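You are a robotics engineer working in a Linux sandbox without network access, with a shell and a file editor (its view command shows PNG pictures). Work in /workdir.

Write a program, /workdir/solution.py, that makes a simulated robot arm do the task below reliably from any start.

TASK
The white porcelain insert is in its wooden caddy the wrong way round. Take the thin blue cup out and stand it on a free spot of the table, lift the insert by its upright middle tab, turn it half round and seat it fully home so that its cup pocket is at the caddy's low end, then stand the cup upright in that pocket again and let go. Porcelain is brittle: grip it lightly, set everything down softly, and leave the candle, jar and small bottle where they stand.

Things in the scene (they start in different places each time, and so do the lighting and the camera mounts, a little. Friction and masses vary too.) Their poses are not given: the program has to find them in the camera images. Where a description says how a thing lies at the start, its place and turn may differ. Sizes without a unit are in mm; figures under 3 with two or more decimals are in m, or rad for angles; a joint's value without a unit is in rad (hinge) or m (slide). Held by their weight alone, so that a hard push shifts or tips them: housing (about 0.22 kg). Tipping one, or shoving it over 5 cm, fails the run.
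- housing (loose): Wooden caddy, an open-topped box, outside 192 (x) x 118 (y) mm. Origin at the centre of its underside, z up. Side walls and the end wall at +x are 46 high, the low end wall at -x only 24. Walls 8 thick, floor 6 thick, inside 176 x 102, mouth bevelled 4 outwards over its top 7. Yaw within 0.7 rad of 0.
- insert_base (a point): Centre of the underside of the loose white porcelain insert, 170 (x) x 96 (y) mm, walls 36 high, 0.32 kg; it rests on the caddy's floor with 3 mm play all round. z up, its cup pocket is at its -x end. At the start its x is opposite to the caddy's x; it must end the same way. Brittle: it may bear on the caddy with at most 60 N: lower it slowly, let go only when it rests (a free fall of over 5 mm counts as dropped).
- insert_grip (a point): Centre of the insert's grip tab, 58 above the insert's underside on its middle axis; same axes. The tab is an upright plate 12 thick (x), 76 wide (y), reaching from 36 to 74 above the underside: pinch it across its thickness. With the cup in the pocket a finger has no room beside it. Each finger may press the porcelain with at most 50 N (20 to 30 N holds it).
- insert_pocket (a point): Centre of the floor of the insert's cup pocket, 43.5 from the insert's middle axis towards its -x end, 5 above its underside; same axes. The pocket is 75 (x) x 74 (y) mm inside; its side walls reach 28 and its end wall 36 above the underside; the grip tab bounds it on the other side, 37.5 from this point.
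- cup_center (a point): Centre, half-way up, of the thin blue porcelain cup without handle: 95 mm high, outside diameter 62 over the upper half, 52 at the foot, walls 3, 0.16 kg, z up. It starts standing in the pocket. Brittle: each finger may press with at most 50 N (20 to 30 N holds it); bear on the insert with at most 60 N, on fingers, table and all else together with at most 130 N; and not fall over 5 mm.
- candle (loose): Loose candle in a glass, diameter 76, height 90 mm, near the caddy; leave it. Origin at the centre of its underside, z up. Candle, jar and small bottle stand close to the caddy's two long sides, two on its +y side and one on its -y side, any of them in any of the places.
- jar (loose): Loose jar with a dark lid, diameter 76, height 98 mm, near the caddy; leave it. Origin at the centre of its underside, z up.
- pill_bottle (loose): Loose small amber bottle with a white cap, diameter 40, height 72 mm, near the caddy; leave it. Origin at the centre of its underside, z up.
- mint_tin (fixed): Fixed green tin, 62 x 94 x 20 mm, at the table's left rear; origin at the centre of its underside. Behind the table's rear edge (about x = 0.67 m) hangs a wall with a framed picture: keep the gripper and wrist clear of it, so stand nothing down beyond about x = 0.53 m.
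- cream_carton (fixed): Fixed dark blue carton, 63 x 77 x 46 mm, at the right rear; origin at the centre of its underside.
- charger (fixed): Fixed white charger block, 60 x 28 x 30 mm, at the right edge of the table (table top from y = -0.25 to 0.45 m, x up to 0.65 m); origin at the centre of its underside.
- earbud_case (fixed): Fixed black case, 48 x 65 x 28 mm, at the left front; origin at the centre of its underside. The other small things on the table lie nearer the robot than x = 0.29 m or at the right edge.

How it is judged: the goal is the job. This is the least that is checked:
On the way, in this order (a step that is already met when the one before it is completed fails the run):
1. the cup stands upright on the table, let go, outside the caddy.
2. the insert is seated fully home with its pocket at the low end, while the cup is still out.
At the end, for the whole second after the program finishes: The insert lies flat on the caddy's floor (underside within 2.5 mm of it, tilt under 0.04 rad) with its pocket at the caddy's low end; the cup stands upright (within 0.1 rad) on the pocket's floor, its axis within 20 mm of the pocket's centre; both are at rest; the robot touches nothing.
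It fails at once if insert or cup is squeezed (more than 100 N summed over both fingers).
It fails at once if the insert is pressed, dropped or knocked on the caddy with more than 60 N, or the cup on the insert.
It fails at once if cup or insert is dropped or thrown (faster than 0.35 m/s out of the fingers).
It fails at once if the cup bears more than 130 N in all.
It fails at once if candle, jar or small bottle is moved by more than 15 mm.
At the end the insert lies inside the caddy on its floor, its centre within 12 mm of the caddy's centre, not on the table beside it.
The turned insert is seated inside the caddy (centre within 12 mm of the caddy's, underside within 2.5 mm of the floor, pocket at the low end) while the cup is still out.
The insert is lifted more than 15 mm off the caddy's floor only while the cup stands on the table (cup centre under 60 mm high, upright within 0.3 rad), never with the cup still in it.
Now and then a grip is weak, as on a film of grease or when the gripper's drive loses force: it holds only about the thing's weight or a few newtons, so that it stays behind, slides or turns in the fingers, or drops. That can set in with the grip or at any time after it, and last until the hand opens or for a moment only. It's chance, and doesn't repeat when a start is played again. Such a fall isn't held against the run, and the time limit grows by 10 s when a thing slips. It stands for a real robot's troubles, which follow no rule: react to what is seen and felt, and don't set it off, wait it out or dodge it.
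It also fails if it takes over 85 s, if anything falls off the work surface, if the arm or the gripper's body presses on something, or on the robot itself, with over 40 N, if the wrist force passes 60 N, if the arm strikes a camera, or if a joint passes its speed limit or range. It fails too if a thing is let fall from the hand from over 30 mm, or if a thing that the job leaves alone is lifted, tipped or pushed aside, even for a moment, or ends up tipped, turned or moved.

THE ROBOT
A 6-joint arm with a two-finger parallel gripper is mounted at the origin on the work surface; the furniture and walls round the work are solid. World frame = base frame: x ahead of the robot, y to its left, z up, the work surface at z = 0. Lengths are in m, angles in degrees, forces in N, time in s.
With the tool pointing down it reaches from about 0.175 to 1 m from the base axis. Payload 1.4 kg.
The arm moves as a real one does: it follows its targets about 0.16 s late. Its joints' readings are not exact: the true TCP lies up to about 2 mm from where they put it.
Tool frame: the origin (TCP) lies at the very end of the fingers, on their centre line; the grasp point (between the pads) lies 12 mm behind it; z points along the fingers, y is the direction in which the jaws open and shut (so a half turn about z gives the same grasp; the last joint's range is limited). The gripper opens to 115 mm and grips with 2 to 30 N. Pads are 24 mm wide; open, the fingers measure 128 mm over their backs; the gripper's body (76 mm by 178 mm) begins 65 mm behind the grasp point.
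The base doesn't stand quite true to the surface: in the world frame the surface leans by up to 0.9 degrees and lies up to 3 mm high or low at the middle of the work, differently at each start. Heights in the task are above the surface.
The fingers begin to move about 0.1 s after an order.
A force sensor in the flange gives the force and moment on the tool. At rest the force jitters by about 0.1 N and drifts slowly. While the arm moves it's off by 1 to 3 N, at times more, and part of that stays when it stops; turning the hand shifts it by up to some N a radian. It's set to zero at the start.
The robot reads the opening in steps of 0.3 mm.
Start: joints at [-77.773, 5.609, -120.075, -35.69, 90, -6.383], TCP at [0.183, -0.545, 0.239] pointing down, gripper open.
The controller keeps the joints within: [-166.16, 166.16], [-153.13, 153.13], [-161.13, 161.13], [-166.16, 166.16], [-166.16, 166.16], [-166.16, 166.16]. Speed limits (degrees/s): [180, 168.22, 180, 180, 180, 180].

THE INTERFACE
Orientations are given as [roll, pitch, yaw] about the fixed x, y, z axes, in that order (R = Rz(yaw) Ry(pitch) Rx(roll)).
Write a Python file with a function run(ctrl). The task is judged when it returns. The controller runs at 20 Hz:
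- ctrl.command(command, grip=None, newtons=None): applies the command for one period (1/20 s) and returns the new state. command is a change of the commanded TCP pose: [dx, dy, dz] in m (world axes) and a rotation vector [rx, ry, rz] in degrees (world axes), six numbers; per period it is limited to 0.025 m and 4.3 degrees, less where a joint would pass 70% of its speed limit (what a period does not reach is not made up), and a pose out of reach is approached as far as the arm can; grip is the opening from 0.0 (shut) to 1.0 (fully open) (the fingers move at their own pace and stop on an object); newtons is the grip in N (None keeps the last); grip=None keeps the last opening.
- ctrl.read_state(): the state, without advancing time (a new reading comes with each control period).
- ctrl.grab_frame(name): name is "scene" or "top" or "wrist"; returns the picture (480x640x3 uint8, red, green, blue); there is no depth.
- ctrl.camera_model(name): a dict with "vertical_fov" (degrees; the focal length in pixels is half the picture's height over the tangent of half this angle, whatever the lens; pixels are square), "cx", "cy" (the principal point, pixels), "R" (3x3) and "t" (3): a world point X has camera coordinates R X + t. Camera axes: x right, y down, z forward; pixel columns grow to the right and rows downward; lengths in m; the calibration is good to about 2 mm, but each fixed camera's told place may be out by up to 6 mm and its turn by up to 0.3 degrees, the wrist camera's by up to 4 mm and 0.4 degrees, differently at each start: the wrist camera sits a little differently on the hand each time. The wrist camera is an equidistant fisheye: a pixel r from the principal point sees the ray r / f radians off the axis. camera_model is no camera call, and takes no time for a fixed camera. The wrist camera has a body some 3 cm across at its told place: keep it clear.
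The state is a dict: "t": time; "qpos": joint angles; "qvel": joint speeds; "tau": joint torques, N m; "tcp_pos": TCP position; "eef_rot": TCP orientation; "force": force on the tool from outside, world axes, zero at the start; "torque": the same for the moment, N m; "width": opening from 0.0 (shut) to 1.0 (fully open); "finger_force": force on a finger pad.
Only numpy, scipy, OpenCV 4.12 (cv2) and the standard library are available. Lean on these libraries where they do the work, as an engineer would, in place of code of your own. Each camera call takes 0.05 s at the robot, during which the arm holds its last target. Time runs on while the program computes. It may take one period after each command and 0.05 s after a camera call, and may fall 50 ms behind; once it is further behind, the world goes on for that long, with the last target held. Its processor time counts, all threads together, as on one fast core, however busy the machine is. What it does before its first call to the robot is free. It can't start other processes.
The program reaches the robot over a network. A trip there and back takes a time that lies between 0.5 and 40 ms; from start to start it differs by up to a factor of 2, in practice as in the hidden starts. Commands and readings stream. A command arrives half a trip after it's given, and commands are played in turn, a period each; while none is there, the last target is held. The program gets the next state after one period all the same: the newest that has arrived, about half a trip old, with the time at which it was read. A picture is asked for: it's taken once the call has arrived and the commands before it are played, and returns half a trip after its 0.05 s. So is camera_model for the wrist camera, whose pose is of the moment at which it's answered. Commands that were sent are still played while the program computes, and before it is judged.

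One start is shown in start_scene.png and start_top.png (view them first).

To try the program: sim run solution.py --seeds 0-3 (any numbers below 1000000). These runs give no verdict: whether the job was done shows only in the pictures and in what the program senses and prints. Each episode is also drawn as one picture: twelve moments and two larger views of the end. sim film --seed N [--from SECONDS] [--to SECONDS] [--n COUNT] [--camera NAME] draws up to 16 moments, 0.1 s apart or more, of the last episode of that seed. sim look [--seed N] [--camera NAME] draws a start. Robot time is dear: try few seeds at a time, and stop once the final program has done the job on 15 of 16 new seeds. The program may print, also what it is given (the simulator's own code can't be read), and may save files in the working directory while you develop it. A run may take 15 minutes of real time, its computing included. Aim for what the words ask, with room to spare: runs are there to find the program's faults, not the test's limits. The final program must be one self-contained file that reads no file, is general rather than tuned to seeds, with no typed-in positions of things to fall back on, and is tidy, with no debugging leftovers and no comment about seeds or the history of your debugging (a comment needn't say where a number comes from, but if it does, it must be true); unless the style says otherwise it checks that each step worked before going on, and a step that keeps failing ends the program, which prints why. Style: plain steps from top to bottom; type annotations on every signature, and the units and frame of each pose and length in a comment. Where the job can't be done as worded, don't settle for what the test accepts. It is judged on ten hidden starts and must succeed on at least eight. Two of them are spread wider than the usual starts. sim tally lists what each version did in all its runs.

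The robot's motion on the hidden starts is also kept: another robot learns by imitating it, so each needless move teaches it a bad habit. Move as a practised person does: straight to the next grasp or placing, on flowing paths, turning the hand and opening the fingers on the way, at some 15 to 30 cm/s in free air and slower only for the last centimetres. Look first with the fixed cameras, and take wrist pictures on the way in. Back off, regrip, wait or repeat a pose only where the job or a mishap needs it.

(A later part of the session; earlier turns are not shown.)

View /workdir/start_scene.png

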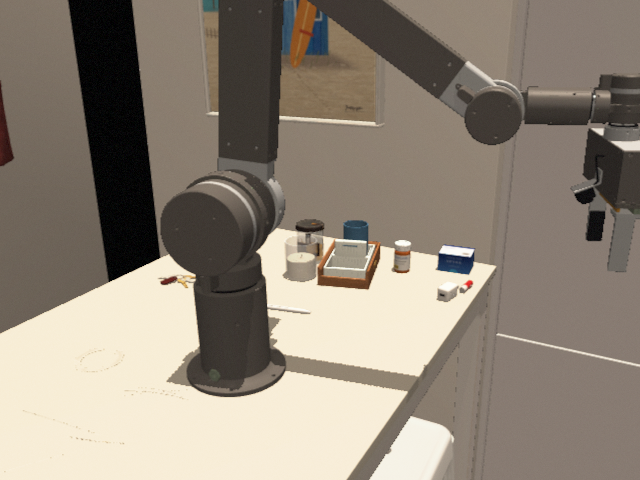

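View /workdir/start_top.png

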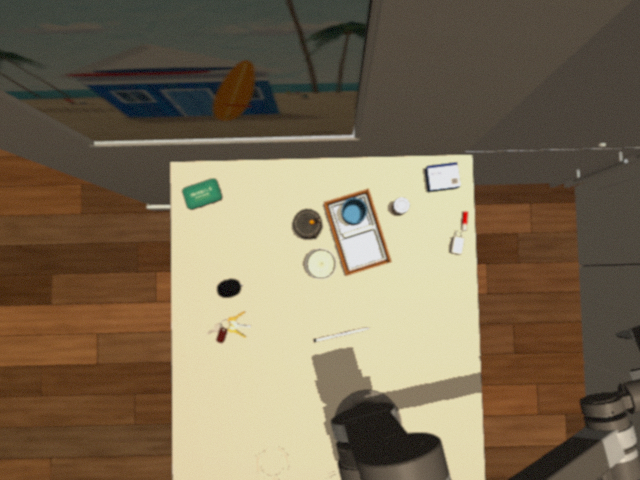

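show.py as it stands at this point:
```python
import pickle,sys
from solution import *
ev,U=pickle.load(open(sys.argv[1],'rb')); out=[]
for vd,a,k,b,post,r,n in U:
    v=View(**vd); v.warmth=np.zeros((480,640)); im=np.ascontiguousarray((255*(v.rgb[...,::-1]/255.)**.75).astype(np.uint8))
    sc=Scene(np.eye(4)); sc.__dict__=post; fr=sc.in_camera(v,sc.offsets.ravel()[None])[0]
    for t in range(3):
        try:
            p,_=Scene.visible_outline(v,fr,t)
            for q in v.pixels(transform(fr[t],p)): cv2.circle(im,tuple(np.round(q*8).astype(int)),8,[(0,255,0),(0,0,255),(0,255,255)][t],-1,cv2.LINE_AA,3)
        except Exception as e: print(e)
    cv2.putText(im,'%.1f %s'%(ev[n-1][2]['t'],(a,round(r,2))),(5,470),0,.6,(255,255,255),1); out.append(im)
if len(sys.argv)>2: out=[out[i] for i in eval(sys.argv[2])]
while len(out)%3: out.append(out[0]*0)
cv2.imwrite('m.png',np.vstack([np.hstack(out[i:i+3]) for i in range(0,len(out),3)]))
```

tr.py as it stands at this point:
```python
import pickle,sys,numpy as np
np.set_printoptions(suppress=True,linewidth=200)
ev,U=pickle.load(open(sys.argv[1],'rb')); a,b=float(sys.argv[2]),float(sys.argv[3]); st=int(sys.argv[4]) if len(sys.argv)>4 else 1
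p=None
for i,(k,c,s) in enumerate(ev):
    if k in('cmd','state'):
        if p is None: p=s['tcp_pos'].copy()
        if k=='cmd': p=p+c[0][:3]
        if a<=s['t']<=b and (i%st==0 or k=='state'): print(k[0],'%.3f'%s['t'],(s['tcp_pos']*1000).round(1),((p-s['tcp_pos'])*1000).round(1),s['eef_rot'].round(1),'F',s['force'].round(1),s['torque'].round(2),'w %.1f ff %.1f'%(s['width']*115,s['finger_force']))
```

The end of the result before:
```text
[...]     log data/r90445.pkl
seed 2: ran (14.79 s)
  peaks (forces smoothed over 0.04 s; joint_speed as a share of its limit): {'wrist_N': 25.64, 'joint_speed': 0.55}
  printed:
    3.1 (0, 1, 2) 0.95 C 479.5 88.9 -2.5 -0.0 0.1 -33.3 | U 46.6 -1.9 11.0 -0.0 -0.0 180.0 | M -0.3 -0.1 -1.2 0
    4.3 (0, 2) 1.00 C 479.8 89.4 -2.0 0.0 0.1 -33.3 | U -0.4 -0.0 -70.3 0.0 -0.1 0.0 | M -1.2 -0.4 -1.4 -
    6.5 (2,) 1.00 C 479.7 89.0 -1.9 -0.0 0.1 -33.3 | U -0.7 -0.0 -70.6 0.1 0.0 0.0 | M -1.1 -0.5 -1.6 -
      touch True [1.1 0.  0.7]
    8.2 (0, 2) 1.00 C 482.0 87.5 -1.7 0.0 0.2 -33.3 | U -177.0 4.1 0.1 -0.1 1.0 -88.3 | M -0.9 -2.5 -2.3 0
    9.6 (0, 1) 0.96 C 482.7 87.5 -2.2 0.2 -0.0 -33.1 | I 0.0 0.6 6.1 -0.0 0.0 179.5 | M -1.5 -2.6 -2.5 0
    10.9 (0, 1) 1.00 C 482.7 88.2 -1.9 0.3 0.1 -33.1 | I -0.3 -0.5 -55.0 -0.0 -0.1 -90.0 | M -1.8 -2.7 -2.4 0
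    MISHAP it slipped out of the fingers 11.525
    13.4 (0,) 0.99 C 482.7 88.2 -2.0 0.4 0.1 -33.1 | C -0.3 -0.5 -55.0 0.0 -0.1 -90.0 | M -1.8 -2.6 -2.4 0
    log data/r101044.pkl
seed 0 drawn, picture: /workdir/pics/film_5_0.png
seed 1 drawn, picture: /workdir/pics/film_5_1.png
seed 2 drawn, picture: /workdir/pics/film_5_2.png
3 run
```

```bash
cd /workdir; python3 show.py data/r98392.pkl; cp m.png a.png;python3 show.py data/r101044.pkl "[3,5,6]"; cp m.png b.png; python3 show.py data/r90445.pkl "[0,1,2,5,6,7]"; python3 -c "
import cv2,numpy as np
cv2.imwrite('m.png',np.vstack([cv2.imread(f) for f in('a.png','b.png','m.png')]))"; python3 tr.py data/r101044.pkl 10.7 11.7; python3 tr.py data/r101044.pkl 7.3 8.2; python3 - <<'E'
import pickle,numpy as np
for f in('r90445','r101044'):
  ev,U=pickle.load(open(f'data/{f}.pkl','rb'))
  print([(round(s['t'],2),s['force'].round(0).tolist()) for k,c,s in ev if k=='cmd' and np.linalg.norm(s['force'])>8])
E
```

View /workdir/m.png

```text
c 10.717 [483.2  88.1  47.1] [-0.  -0.1 -0.9] [-179.9    0.3 -123.7] F [-1.3 -0.8  0.1] [0.   0.   0.03] w 21.3 ff 0.0
c 10.767 [483.3  88.   47.2] [-0.2 -0.  -1. ] [-179.9    0.3 -123.7] F [-1.5 -1.5  0. ] [ 0.02 -0.01  0.03] w 13.4 ff 0.0
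c 10.817 [483.4  88.1  47.2] [-0.3 -0.1 -1. ] [-179.9    0.3 -123.7] F [-1.2 -1.4 -0.3] [0.13 0.15 0.03] w 11.8 ff 25.0
c 10.867 [483.4  88.1  47.2] [-0.3 -0.1 -1. ] [-179.9    0.3 -123.7] F [-1.6 -1.2 -0.5] [0.16 0.18 0.04] w 11.8 ff 25.0
s 10.925 [483.3  88.   47.1] [-0.2 -0.  -1. ] [-179.9    0.3 -123.7] F [-1.7 -1.1  0. ] [0.18 0.21 0.03] w 11.8 ff 25.0
c 10.975 [483.4  88.1  47.1] [-0.2 -0.  -0.8] [-179.9    0.3 -123.7] F [-2.9 -1.1  2.7] [0.17 0.45 0.03] w 11.8 ff 25.0
c 11.025 [483.4  88.1  47.1] [-0.3 -0.   0.2] [-179.9    0.3 -123.7] F [-2.  -1.2  1.2] [0.13 0.17 0.02] w 11.8 ff 11.1
c 11.075 [483.4  88.   47.1] [-0.3 -0.   2.5] [-179.9    0.3 -123.7] F [-2.  -1.3  0.5] [0.11 0.19 0.01] w 12.1 ff 9.6
c 11.125 [483.3  88.   47.1] [-0.2 -0.   6.3] [-179.9    0.3 -123.7] F [-0.7 -1.2 -0.2] [ 0.11 -0.08  0.02] w 12.1 ff 9.4
c 11.175 [482.8  87.8  47.4] [ 0.3  0.2 11. ] [ 180.     0.2 -123.7] F [-1.1 -1.5 -1.2] [ 0.02 -0.03  0.02] w 11.8 ff 9.4
c 11.225 [482.4  87.7  48.9] [ 0.7  0.3 15.4] [ 179.9    0.1 -123.7] F [-1.2 -2.1 -1.1] [-0.03 -0.08  0.03] w 11.8 ff 9.4
c 11.275 [482.4  87.7  52.2] [ 0.7  0.3 18.8] [ 179.8    0.1 -123.7] F [-2.1 -0.4 -0.8] [0.04 0.03 0.04] w 11.8 ff 9.4
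c 11.325 [482.5  87.7  57. ] [ 0.6  0.3 21.7] [ 179.8    0.1 -123.7] F [-3.1 -1.5 -2.1] [0.07 0.08 0.03] w 11.8 ff 9.4
c 11.375 [482.7  87.7  63.1] [ 0.4  0.3 24.3] [ 179.9    0.1 -123.7] F [-2.3 -2.6 -1.7] [0.08 0.09 0.06] w 11.8 ff 9.4
c 11.425 [482.8  87.7  70.1] [ 0.3  0.3 27.1] [ 179.9    0.1 -123.7] F [-1.2 -0.4 -1.1] [0.05 0.03 0.03] w 11.8 ff 9.4
c 11.475 [482.8  87.7  77.8] [ 0.3  0.3 29.7] [ 179.9    0.1 -123.7] F [-1.2 -1.7 -1.1] [-0.05 -0.1   0.03] w 11.5 ff 9.2
c 11.525 [482.6  87.7  86.2] [ 0.6  0.3 31.7] [ 179.9    0.2 -123.7] F [-1.6 -1.4 -1.9] [ 0.02 -0.01  0.03] w 3.9 ff 0.0
c 11.575 [482.5  87.7  95.5] [ 0.6  0.3 32.4] [ 179.9    0.2 -123.7] F [-0.9 -1.7 -1.1] [-0.01 -0.    0.03] w 1.3 ff 0.0
c 11.625 [482.7  87.8 105.6] [ 0.4  0.2 31.1] [ 180.     0.2 -123.7] F [-0.7 -1.3 -1.6] [0.02 0.   0.03] w 0.3 ff 0.0
c 11.675 [483.1  87.7 116. ] [ 0.   0.3 27.1] [-180.     0.2 -123.7] F [-2.7 -1.7 -1.4] [ 0.02 -0.02  0.03] w 0.3 ff 0.0
c 7.342 [336.7 189.1  75.5] [ -0.9  -0.  -11.7] [ 179.9   -0.  -121.5] F [-2.7 -1.  -2.1] [ 0.02 -0.01  0.03] w 59.6 ff 25.0
c 7.392 [336.7 189.1  71.6] [-0.9 -0.  -9.3] [ 179.9   -0.  -121.5] F [-2.  -1.2 -2.1] [ 0.02 -0.01  0.02] w 59.6 ff 25.0
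c 7.442 [336.6 189.   68.3] [-0.8  0.  -7.1] [ 179.9   -0.  -121.5] F [-1.6 -2.  -1.7] [ 0.03 -0.    0.05] w 59.6 ff 25.0
c 7.492 [336.6 189.   65.7] [-0.8  0.1 -5.6] [ 179.9   -0.  -121.5] F [-1.5 -1.3 -1.8] [ 0.03 -0.02  0.03] w 59.6 ff 25.0
c 7.542 [336.6 189.   63.9] [-0.8  0.  -4.8] [ 179.9   -0.  -121.5] F [-1.7 -1.5 -1.8] [ 0.03 -0.01  0.04] w 59.6 ff 25.0
c 7.592 [336.6 189.   62.6] [-0.8  0.1 -4.5] [ 179.9    0.  -121.5] F [-1.4 -1.6 -1.1] [0.04 0.01 0.04] w 59.6 ff 25.0
c 7.642 [336.6 189.   61.6] [-0.9  0.1 -4.4] [ 179.9    0.  -121.5] F [-1.5 -1.6 -1.5] [ 0.02 -0.02  0.02] w 59.6 ff 25.0
c 7.692 [336.8 189.   60.7] [-1.   0.1 -4.6] [ 180.     0.1 -121.5] F [-1.8 -1.6 -1.8] [ 0.03 -0.    0.04] w 59.6 ff 25.0
c 7.742 [336.8 189.   59.7] [-1.   0.  -4.6] [ 180.     0.1 -121.5] F [-1.5 -1.5 -1.9] [ 0.04 -0.01  0.04] w 59.6 ff 25.0
c 7.792 [336.7 189.   58.6] [-1.   0.1 -4.5] [ 180.     0.1 -121.5] F [-1.9 -1.  -1.7] [ 0.02 -0.01  0.03] w 59.6 ff 25.0
c 7.842 [336.7 189.   57.5] [-0.9  0.1 -4.4] [ 180.     0.1 -121.5] F [-4.5 -4.5  9.1] [-0.23  0.52  0.08] w 59.6 ff 24.9
c 7.892 [337.7 189.5  57.4] [-1.9 -0.4 -1.6] [-179.9    0.3 -121.5] F [-7.4 -4.3 22.1] [-0.17  1.57  0.15] w 59.6 ff 24.8
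c 7.942 [338.4 189.7  57.2] [-2.6 -0.6 -1.4] [-179.7    0.4 -121.5] F [-7.  -6.2 27.3] [-0.46  1.53  0.13] w 59.6 ff 24.8
c 7.992 [338.5 189.7  57.2] [-2.7 -0.6 -1.4] [-179.7    0.4 -121.5] F [-6.6 -4.9 22.4] [-0.35  1.37  0.13] w 59.6 ff 24.8
c 8.042 [337.4 189.2  56.5] [-1.6 -0.1 -0.7] [-179.9    0.2 -121.5] F [-2.3 -0.9  0. ] [-0.01  0.04  0.03] w 62.3 ff 0.0
c 8.092 [336.5 188.9  56. ] [-0.7  0.1 -0.2] [ 180.     0.  -121.5] F [-2.1 -1.1  0.7] [0.01 0.03 0.03] w 68.2 ff 0.0
s 8.150 [336.5 188.9  56.1] [-0.7  0.1 -0.3] [ 180.     0.  -121.5] F [-1.4 -1.3  0.6] [0.   0.01 0.05] w 76.7 ff 0.0
c 8.200 [336.4 188.9  56.1] [-0.6  0.1  0.1] [ 180.     0.  -121.5] F [-1.5 -1.2  0.6] [0.02 0.01 0.03] w 83.6 ff 0.0
[(2.16, [3.0, 8.0, -1.0]), (2.21, [4.0, 9.0, -1.0]), (2.26, [4.0, 8.0, -0.0]), (2.31, [4.0, 7.0, 1.0]), (2.51, [2.0, 9.0, 1.0]), (2.56, [2.0, 9.0, -1.0]), (2.61, [1.0, 9.0, 2.0]), (2.66, [2.0, 9.0, 2.0]), (2.76, [0.0, 8.0, 2.0]), (2.81, [1.0, 9.0, 2.0]), (2.86, [2.0, 10.0, -1.0]), (2.91, [1.0, 9.0, -0.0]), (2.96, [-1.0, 9.0, 0.0]), (3.01, [-1.0, 10.0, -0.0]), (3.06, [-0.0, 9.0, -1.0]), (3.11, [1.0, 9.0, -0.0]), (3.16, [1.0, 9.0, 0.0]), (3.21, [2.0, 10.0, -2.0]), (3.26, [1.0, 12.0, -0.0]), (3.31, [-0.0, 12.0, 0.0]), (3.42, [1.0, 12.0, 0.0]), (3.48, [0.0, 11.0, 0.0]), (3.52, [-1.0, 11.0, 0.0]), (3.58, [-0.0, 11.0, 0.0]), (3.62, [0.0, 11.0, -0.0]), (3.67, [-1.0, 11.0, -0.0]), (3.73, [1.0, 12.0, -0.0]), (3.77, [0.0, 12.0, 0.0]), (3.83, [0.0, 11.0, -0.0]), (3.88, [-1.0, 11.0, -1.0]), (3.92, [-1.0, 11.0, -1.0]), (3.98, [-1.0, 11.0, -1.0]), (4.03, [-2.0, 11.0, -0.0]), (4.08, [-0.0, 12.0, -0.0]), (4.12, [-0.0, 10.0, 0.0]), (4.17, [-0.0, 11.0, 0.0]), (4.22, [0.0, 11.0, -1.0]), (4.28, [0.0, 11.0, -0.0]), (4.33, [-0.0, 11.0, 0.0]), (4.38, [-0.0, 11.0, 1.0]), (4.42, [-1.0, 11.0, 0.0]), (4.47, [0.0, 9.0, 1.0]), (4.53, [0.0, 11.0, -0.0]), (4.58, [-0.0, 11.0, -1.0]), (4.68, [-0.0, 11.0, -1.0]), (4.73, [-0.0, 11.0, -2.0]), (4.78, [-0.0, 11.0, -2.0]), (4.83, [-0.0, 11.0, -2.0]),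 (4.88, [-0.0, 11.0, -2.0]), (4.93, [-1.0, 11.0, -3.0]), (4.98, [-1.0, 10.0, -2.0]), (5.03, [-1.0, 10.0, -2.0]), (5.08, [-1.0, 12.0, -3.0]), (5.13, [1.0, 11.0, -2.0]), (5.18, [-0.0, 11.0, -1.0]), (5.23, [0.0, 13.0, -3.0]), (5.28, [-1.0, 10.0, -3.0]), (5.33, [-1.0, 10.0, -2.0]), (5.38, [-1.0, 10.0, -4.0]), (5.43, [0.0, 11.0, -3.0]), (5.48, [0.0, 12.0, -2.0]), (5.53, [1.0, 11.0, -1.0]), (5.58, [2.0, 12.0, -2.0]), (5.63, [2.0, 12.0, -1.0]), (5.68, [2.0, 11.0, -2.0]), (5.73, [1.0, 12.0, -2.0]), (5.78, [2.0, 11.0, -3.0]), (5.83, [2.0, 10.0, -2.0]), (5.88, [2.0, 9.0, -2.0]), (5.93, [2.0, 9.0, -2.0]), (6.08, [4.0, 7.0, -1.0]), (6.13, [4.0, 8.0, -2.0]), (6.23, [2.0, 8.0, -1.0]), (8.15, [-1.0, 1.0, 16.0]), (8.2, [-3.0, 3.0, 25.0]), (8.25, [-5.0, 5.0, 31.0]), (8.3, [-3.0, 3.0, 22.0]), (12.83, [3.0, 7.0, -3.0]), (12.88, [3.0, 7.0, -3.0]), (12.93, [4.0, 8.0, -3.0]), (13.03, [2.0, 8.0, -2.0]), (13.08, [2.0, 10.0, -4.0]), (13.13, [2.0, 10.0, -2.0]), (13.18, [2.0, 10.0, -3.0]), (13.23, [3.0, 10.0, -3.0]), (13.28, [2.0, 11.0, -3.0]), (13.33, [1.0, 11.0, -4.0]), (13.38, [-0.0, 11.0, -4.0]), (13.43, [-1.0, 11.0, -4.0]), (13.48, [-1.0, 10.0, -3.0]), (13.53, [-1.0, 11.0, -4.0]), (13.58, [-2.0, 11.0, -3.0]), (13.63, [-1.0, 11.0, -4.0]), (13.68, [-2.0, 11.0, -4.0]), (13.73, [-3.0, 12.0, -4.0]), (13.78, [-3.0, 11.0, -3.0]), (13.83, [-3.0, 12.0, -4.0]), (13.88, [-3.0, 11.0, -3.0]), (13.93, [-5.0, 12.0, -3.0]), (13.98, [-5.0, 12.0, -3.0]), (14.03, [-5.0, 11.0, -3.0]), (14.08, [-5.0, 11.0, -3.0]), (14.13, [-6.0, 11.0, -3.0]), (14.18, [-4.0, 11.0, -2.0]), (14.23, [-8.0, 11.0, -2.0]), (14.28, [-8.0, 11.0, -3.0]), (14.33, [-8.0, 10.0, -3.0]), (14.38, [-8.0, 10.0, -2.0]), (14.43, [-9.0, 11.0, -4.0]), (14.48, [-10.0, 11.0, -3.0]), (14.53, [-9.0, 10.0, -3.0]), (14.65, [-9.0, 9.0, -3.0]), (14.7, [-9.0, 9.0, -3.0]), (14.75, [-9.0, 9.0, -3.0]), (14.8, [-9.0, 9.0, -2.0]), (14.85, [-9.0, 10.0, -1.0]), (14.9, [-9.0, 9.0, -3.0]), (14.95, [-10.0, 9.0, -4.0]), (15.0, [-9.0, 8.0, -2.0]), (15.05, [-9.0, 10.0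, -3.0]), (15.1, [-10.0, 8.0, -2.0]), (15.15, [-9.0, 9.0, -3.0]), (15.2, [-9.0, 9.0, -4.0]), (15.25, [-9.0, 9.0, -4.0]), (15.3, [-10.0, 10.0, -4.0]), (15.35, [-9.0, 9.0, -3.0]), (15.4, [-9.0, 9.0, -3.0]), (15.45, [-9.0, 9.0, -3.0]), (15.5, [-9.0, 9.0, -3.0]), (15.55, [-10.0, 9.0, -3.0]), (15.6, [-10.0, 9.0, -3.0]), (15.65, [-10.0, 9.0, -3.0]), (15.7, [-10.0, 9.0, -3.0]), (15.75, [-9.0, 10.0, -4.0]), (15.8, [-9.0, 9.0, -4.0]), (15.85, [-10.0, 9.0, -3.0]), (15.9, [-9.0, 9.0, -4.0]), (15.95, [-9.0, 9.0, -3.0]), (16.0, [-9.0, 9.0, -3.0]), (16.05, [-10.0, 9.0, -3.0]), (16.1, [-10.0, 9.0, -3.0]), (16.15, [-9.0, 9.0, -3.0]), (16.2, [-10.0, 10.0, -3.0]), (16.25, [-9.0, 10.0, -3.0]), (16.3, [-9.0, 10.0, -3.0]), (16.35, [-9.0, 9.0, -3.0]), (16.4, [-9.0, 9.0, -3.0]), (16.45, [-9.0, 9.0, -3.0]), (16.5, [-11.0, 8.0, 4.0]), (16.55, [-12.0, 9.0, 9.0]), (16.6, [-13.0, 9.0, 13.0]), (16.65, [-12.0, 9.0, 11.0]), (16.7, [-10.0, 9.0, 0.0]), (16.75, [-10.0, 10.0, 1.0]), (16.86, [-9.0, 9.0, 0.0]), (16.91, [-9.0, 9.0, 0.0]), (16.96, [-9.0, 9.0, 1.0]), (17.01, [-9.0, 9.0, 0.0]), (17.06, [-9.0, 9.0, -1.0]), (17.11, [-9.0, 10.0, -1.0]), (17.16, [-9.0, 10.0, -1.0]), (17.21, [-10.0, 10.0, -2.0]), (17.26, [-10.0, 8.0, -1.0]), (17.31, [-8.0, 9.0, -2.0]), (17.36, [-9.0, 8.0, -2.0]), (17.41, [-10.0, 8.0, -1.0]), (17.46, [-8.0, 9.0, 1.0]), (17.51, [-9.0, 10.0, -1.0]), (17.56, [-8.0, 11.0, -1.0]), (17.61, [-10.0, 10.0, 1.0]), (17.66, [-9.0, 11.0, 0.0]), (17.71, [-7.0, 13.0, -1.0]), (17.76, [-8.0, 11.0, 0.0]), (17.81, [-7.0, 11.0, -1.0]), (17.86, [-5.0, 12.0, 1.0]), (17.91, [-6.0, 12.0, -1.0]), (17.96, [-6.0, 12.0, -1.0]), (18.01, [-6.0, 12.0, -1.0]), (18.06, [-5.0, 13.0, 0.0]), (18.11, [-4.0, 13.0, 0.0]), (18.16, [-4.0, 13.0, 0.0]), (18.21, [-4.0, 13.0, 0.0]), (18.26, [-2.0, 13.0, 1.0]), (18.31, [-3.0, 13.0, -1.0]), (18.36, [-2.0, 12.0, 0.0]), (18.41, [-1.0, 11.0, -0.0]), (18.46, [-2.0, 12.0, 0.0]), (18.51, [-2.0, 12.0, 0.0]), (18.56, [-2.0, 11.0, 0.0]), (18.61, [-1.0, 13.0, 1.0]), (18.66, [-1.0, 11.0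, 0.0]), (18.71, [-1.0, 10.0, 0.0]), (18.82, [-0.0, 11.0, 1.0]), (18.88, [-1.0, 11.0, 1.0]), (18.93, [-0.0, 11.0, 1.0]), (18.98, [-0.0, 12.0, 1.0]), (19.02, [-0.0, 11.0, 1.0]), (19.07, [-1.0, 10.0, 0.0]), (19.12, [-1.0, 10.0, -0.0]), (19.18, [-1.0, 10.0, 1.0]), (19.23, [0.0, 11.0, 1.0]), (19.27, [1.0, 11.0, 0.0]), (19.32, [0.0, 10.0, 1.0]), (19.38, [-0.0, 10.0, 1.0]), (19.43, [1.0, 11.0, 1.0]), (19.48, [-0.0, 10.0, 0.0]), (19.52, [-0.0, 10.0, -0.0]), (19.57, [0.0, 11.0, -0.0]), (19.62, [-1.0, 11.0, 0.0]), (19.68, [-1.0, 11.0, 0.0]), (19.73, [-1.0, 11.0, -0.0]), (19.77, [0.0, 10.0, -0.0]), (19.82, [0.0, 10.0, 0.0]), (19.88, [-0.0, 11.0, -0.0]), (19.93, [-0.0, 11.0, -2.0]), (19.98, [-0.0, 11.0, -1.0]), (20.08, [-0.0, 11.0, -2.0]), (20.13, [-0.0, 11.0, -2.0]), (20.18, [-0.0, 11.0, -2.0]), (20.23, [-0.0, 11.0, -2.0]), (20.28, [-0.0, 11.0, -3.0]), (20.33, [-0.0, 11.0, -3.0]), (20.38, [1.0, 10.0, -2.0]), (20.43, [1.0, 12.0, -4.0]), (20.48, [0.0, 11.0, -4.0]), (20.53, [0.0, 12.0, -2.0]), (20.58, [-1.0, 9.0, -3.0]), (20.63, [-1.0, 10.0, -3.0]), (20.68, [-1.0, 10.0, -1.0]), (20.73, [0.0, 11.0, -2.0]), (20.78, [-0.0, 10.0, -2.0]), (20.83, [-1.0, 10.0, -2.0]), (20.88, [-2.0, 9.0, -2.0]), (20.93, [-1.0, 9.0, -2.0]), (20.98, [-1.0, 10.0, -2.0]), (21.03, [-1.0, 10.0, -1.0]), (21.08, [-2.0, 9.0, -2.0]), (21.13, [-1.0, 11.0, -2.0]), (21.18, [-2.0, 11.0, -4.0]), (21.23, [-2.0, 10.0, -3.0]), (21.28, [0.0, 11.0, -3.0]), (21.33, [-0.0, 11.0, -2.0]), (21.38, [-0.0, 10.0, -2.0]), (21.43, [1.0, 11.0, -1.0]), (21.48, [1.0, 11.0, -2.0]), (21.6, [-1.0, 10.0, -2.0]), (21.65, [0.0, 11.0, -2.0]), (21.7, [-0.0, 11.0, -1.0]), (21.75, [0.0, 10.0, -1.0]), (21.8, [0.0, 11.0, -0.0]), (21.85, [0.0, 10.0, -0.0]), (21.9, [-2.0, 10.0, -1.0]), (21.95, [0.0, 11.0, -2.0]), (22.0, [-0.0, 11.0, -2.0]), (22.05, [1.0, 10.0, -1.0]), (22.1, [0.0, 12.0, -1.0]), (22.15, [0.0, 11.0, -2.0]), (22.2, [0.0, 11.0, -1.0]), (22.25, [1.0, 11.0, -1.0]), (22.3, [0.0, 11.0, -1.0]), (22.35, [-1.0, 10.0, -1.0]), (22.4, [-0.0, 11.0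, -2.0]), (22.45, [0.0, 11.0, -2.0]), (22.5, [-1.0, 11.0, -1.0]), (22.55, [-0.0, 11.0, -2.0]), (22.6, [-0.0, 11.0, -1.0]), (22.65, [-1.0, 11.0, -1.0]), (22.7, [-0.0, 10.0, -1.0]), (22.75, [0.0, 11.0, -1.0]), (22.8, [-0.0, 11.0, -1.0]), (22.85, [-3.0, 12.0, 9.0]), (22.9, [-2.0, 11.0, 14.0]), (22.95, [-3.0, 12.0, 19.0]), (23.0, [-3.0, 11.0, 14.0]), (23.05, [-1.0, 11.0, -1.0]), (23.1, [-1.0, 11.0, -1.0]), (23.21, [0.0, 11.0, 0.0]), (23.26, [0.0, 11.0, 0.0]), (23.31, [0.0, 11.0, 0.0]), (23.36, [-0.0, 11.0, 0.0]), (23.41, [0.0, 11.0, -0.0]), (23.46, [-0.0, 11.0, -1.0]), (23.51, [1.0, 10.0, -2.0]), (23.56, [-1.0, 11.0, -1.0]), (23.61, [-0.0, 10.0, -0.0]), (23.66, [-1.0, 10.0, -0.0]), (23.71, [-0.0, 10.0, -1.0]), (23.76, [0.0, 11.0, 0.0]), (23.81, [-0.0, 10.0, 0.0])]
[(7.84, [-4.0, -5.0, 9.0]), (7.89, [-7.0, -4.0, 22.0]), (7.94, [-7.0, -6.0, 27.0]), (7.99, [-7.0, -5.0, 22.0])]
```

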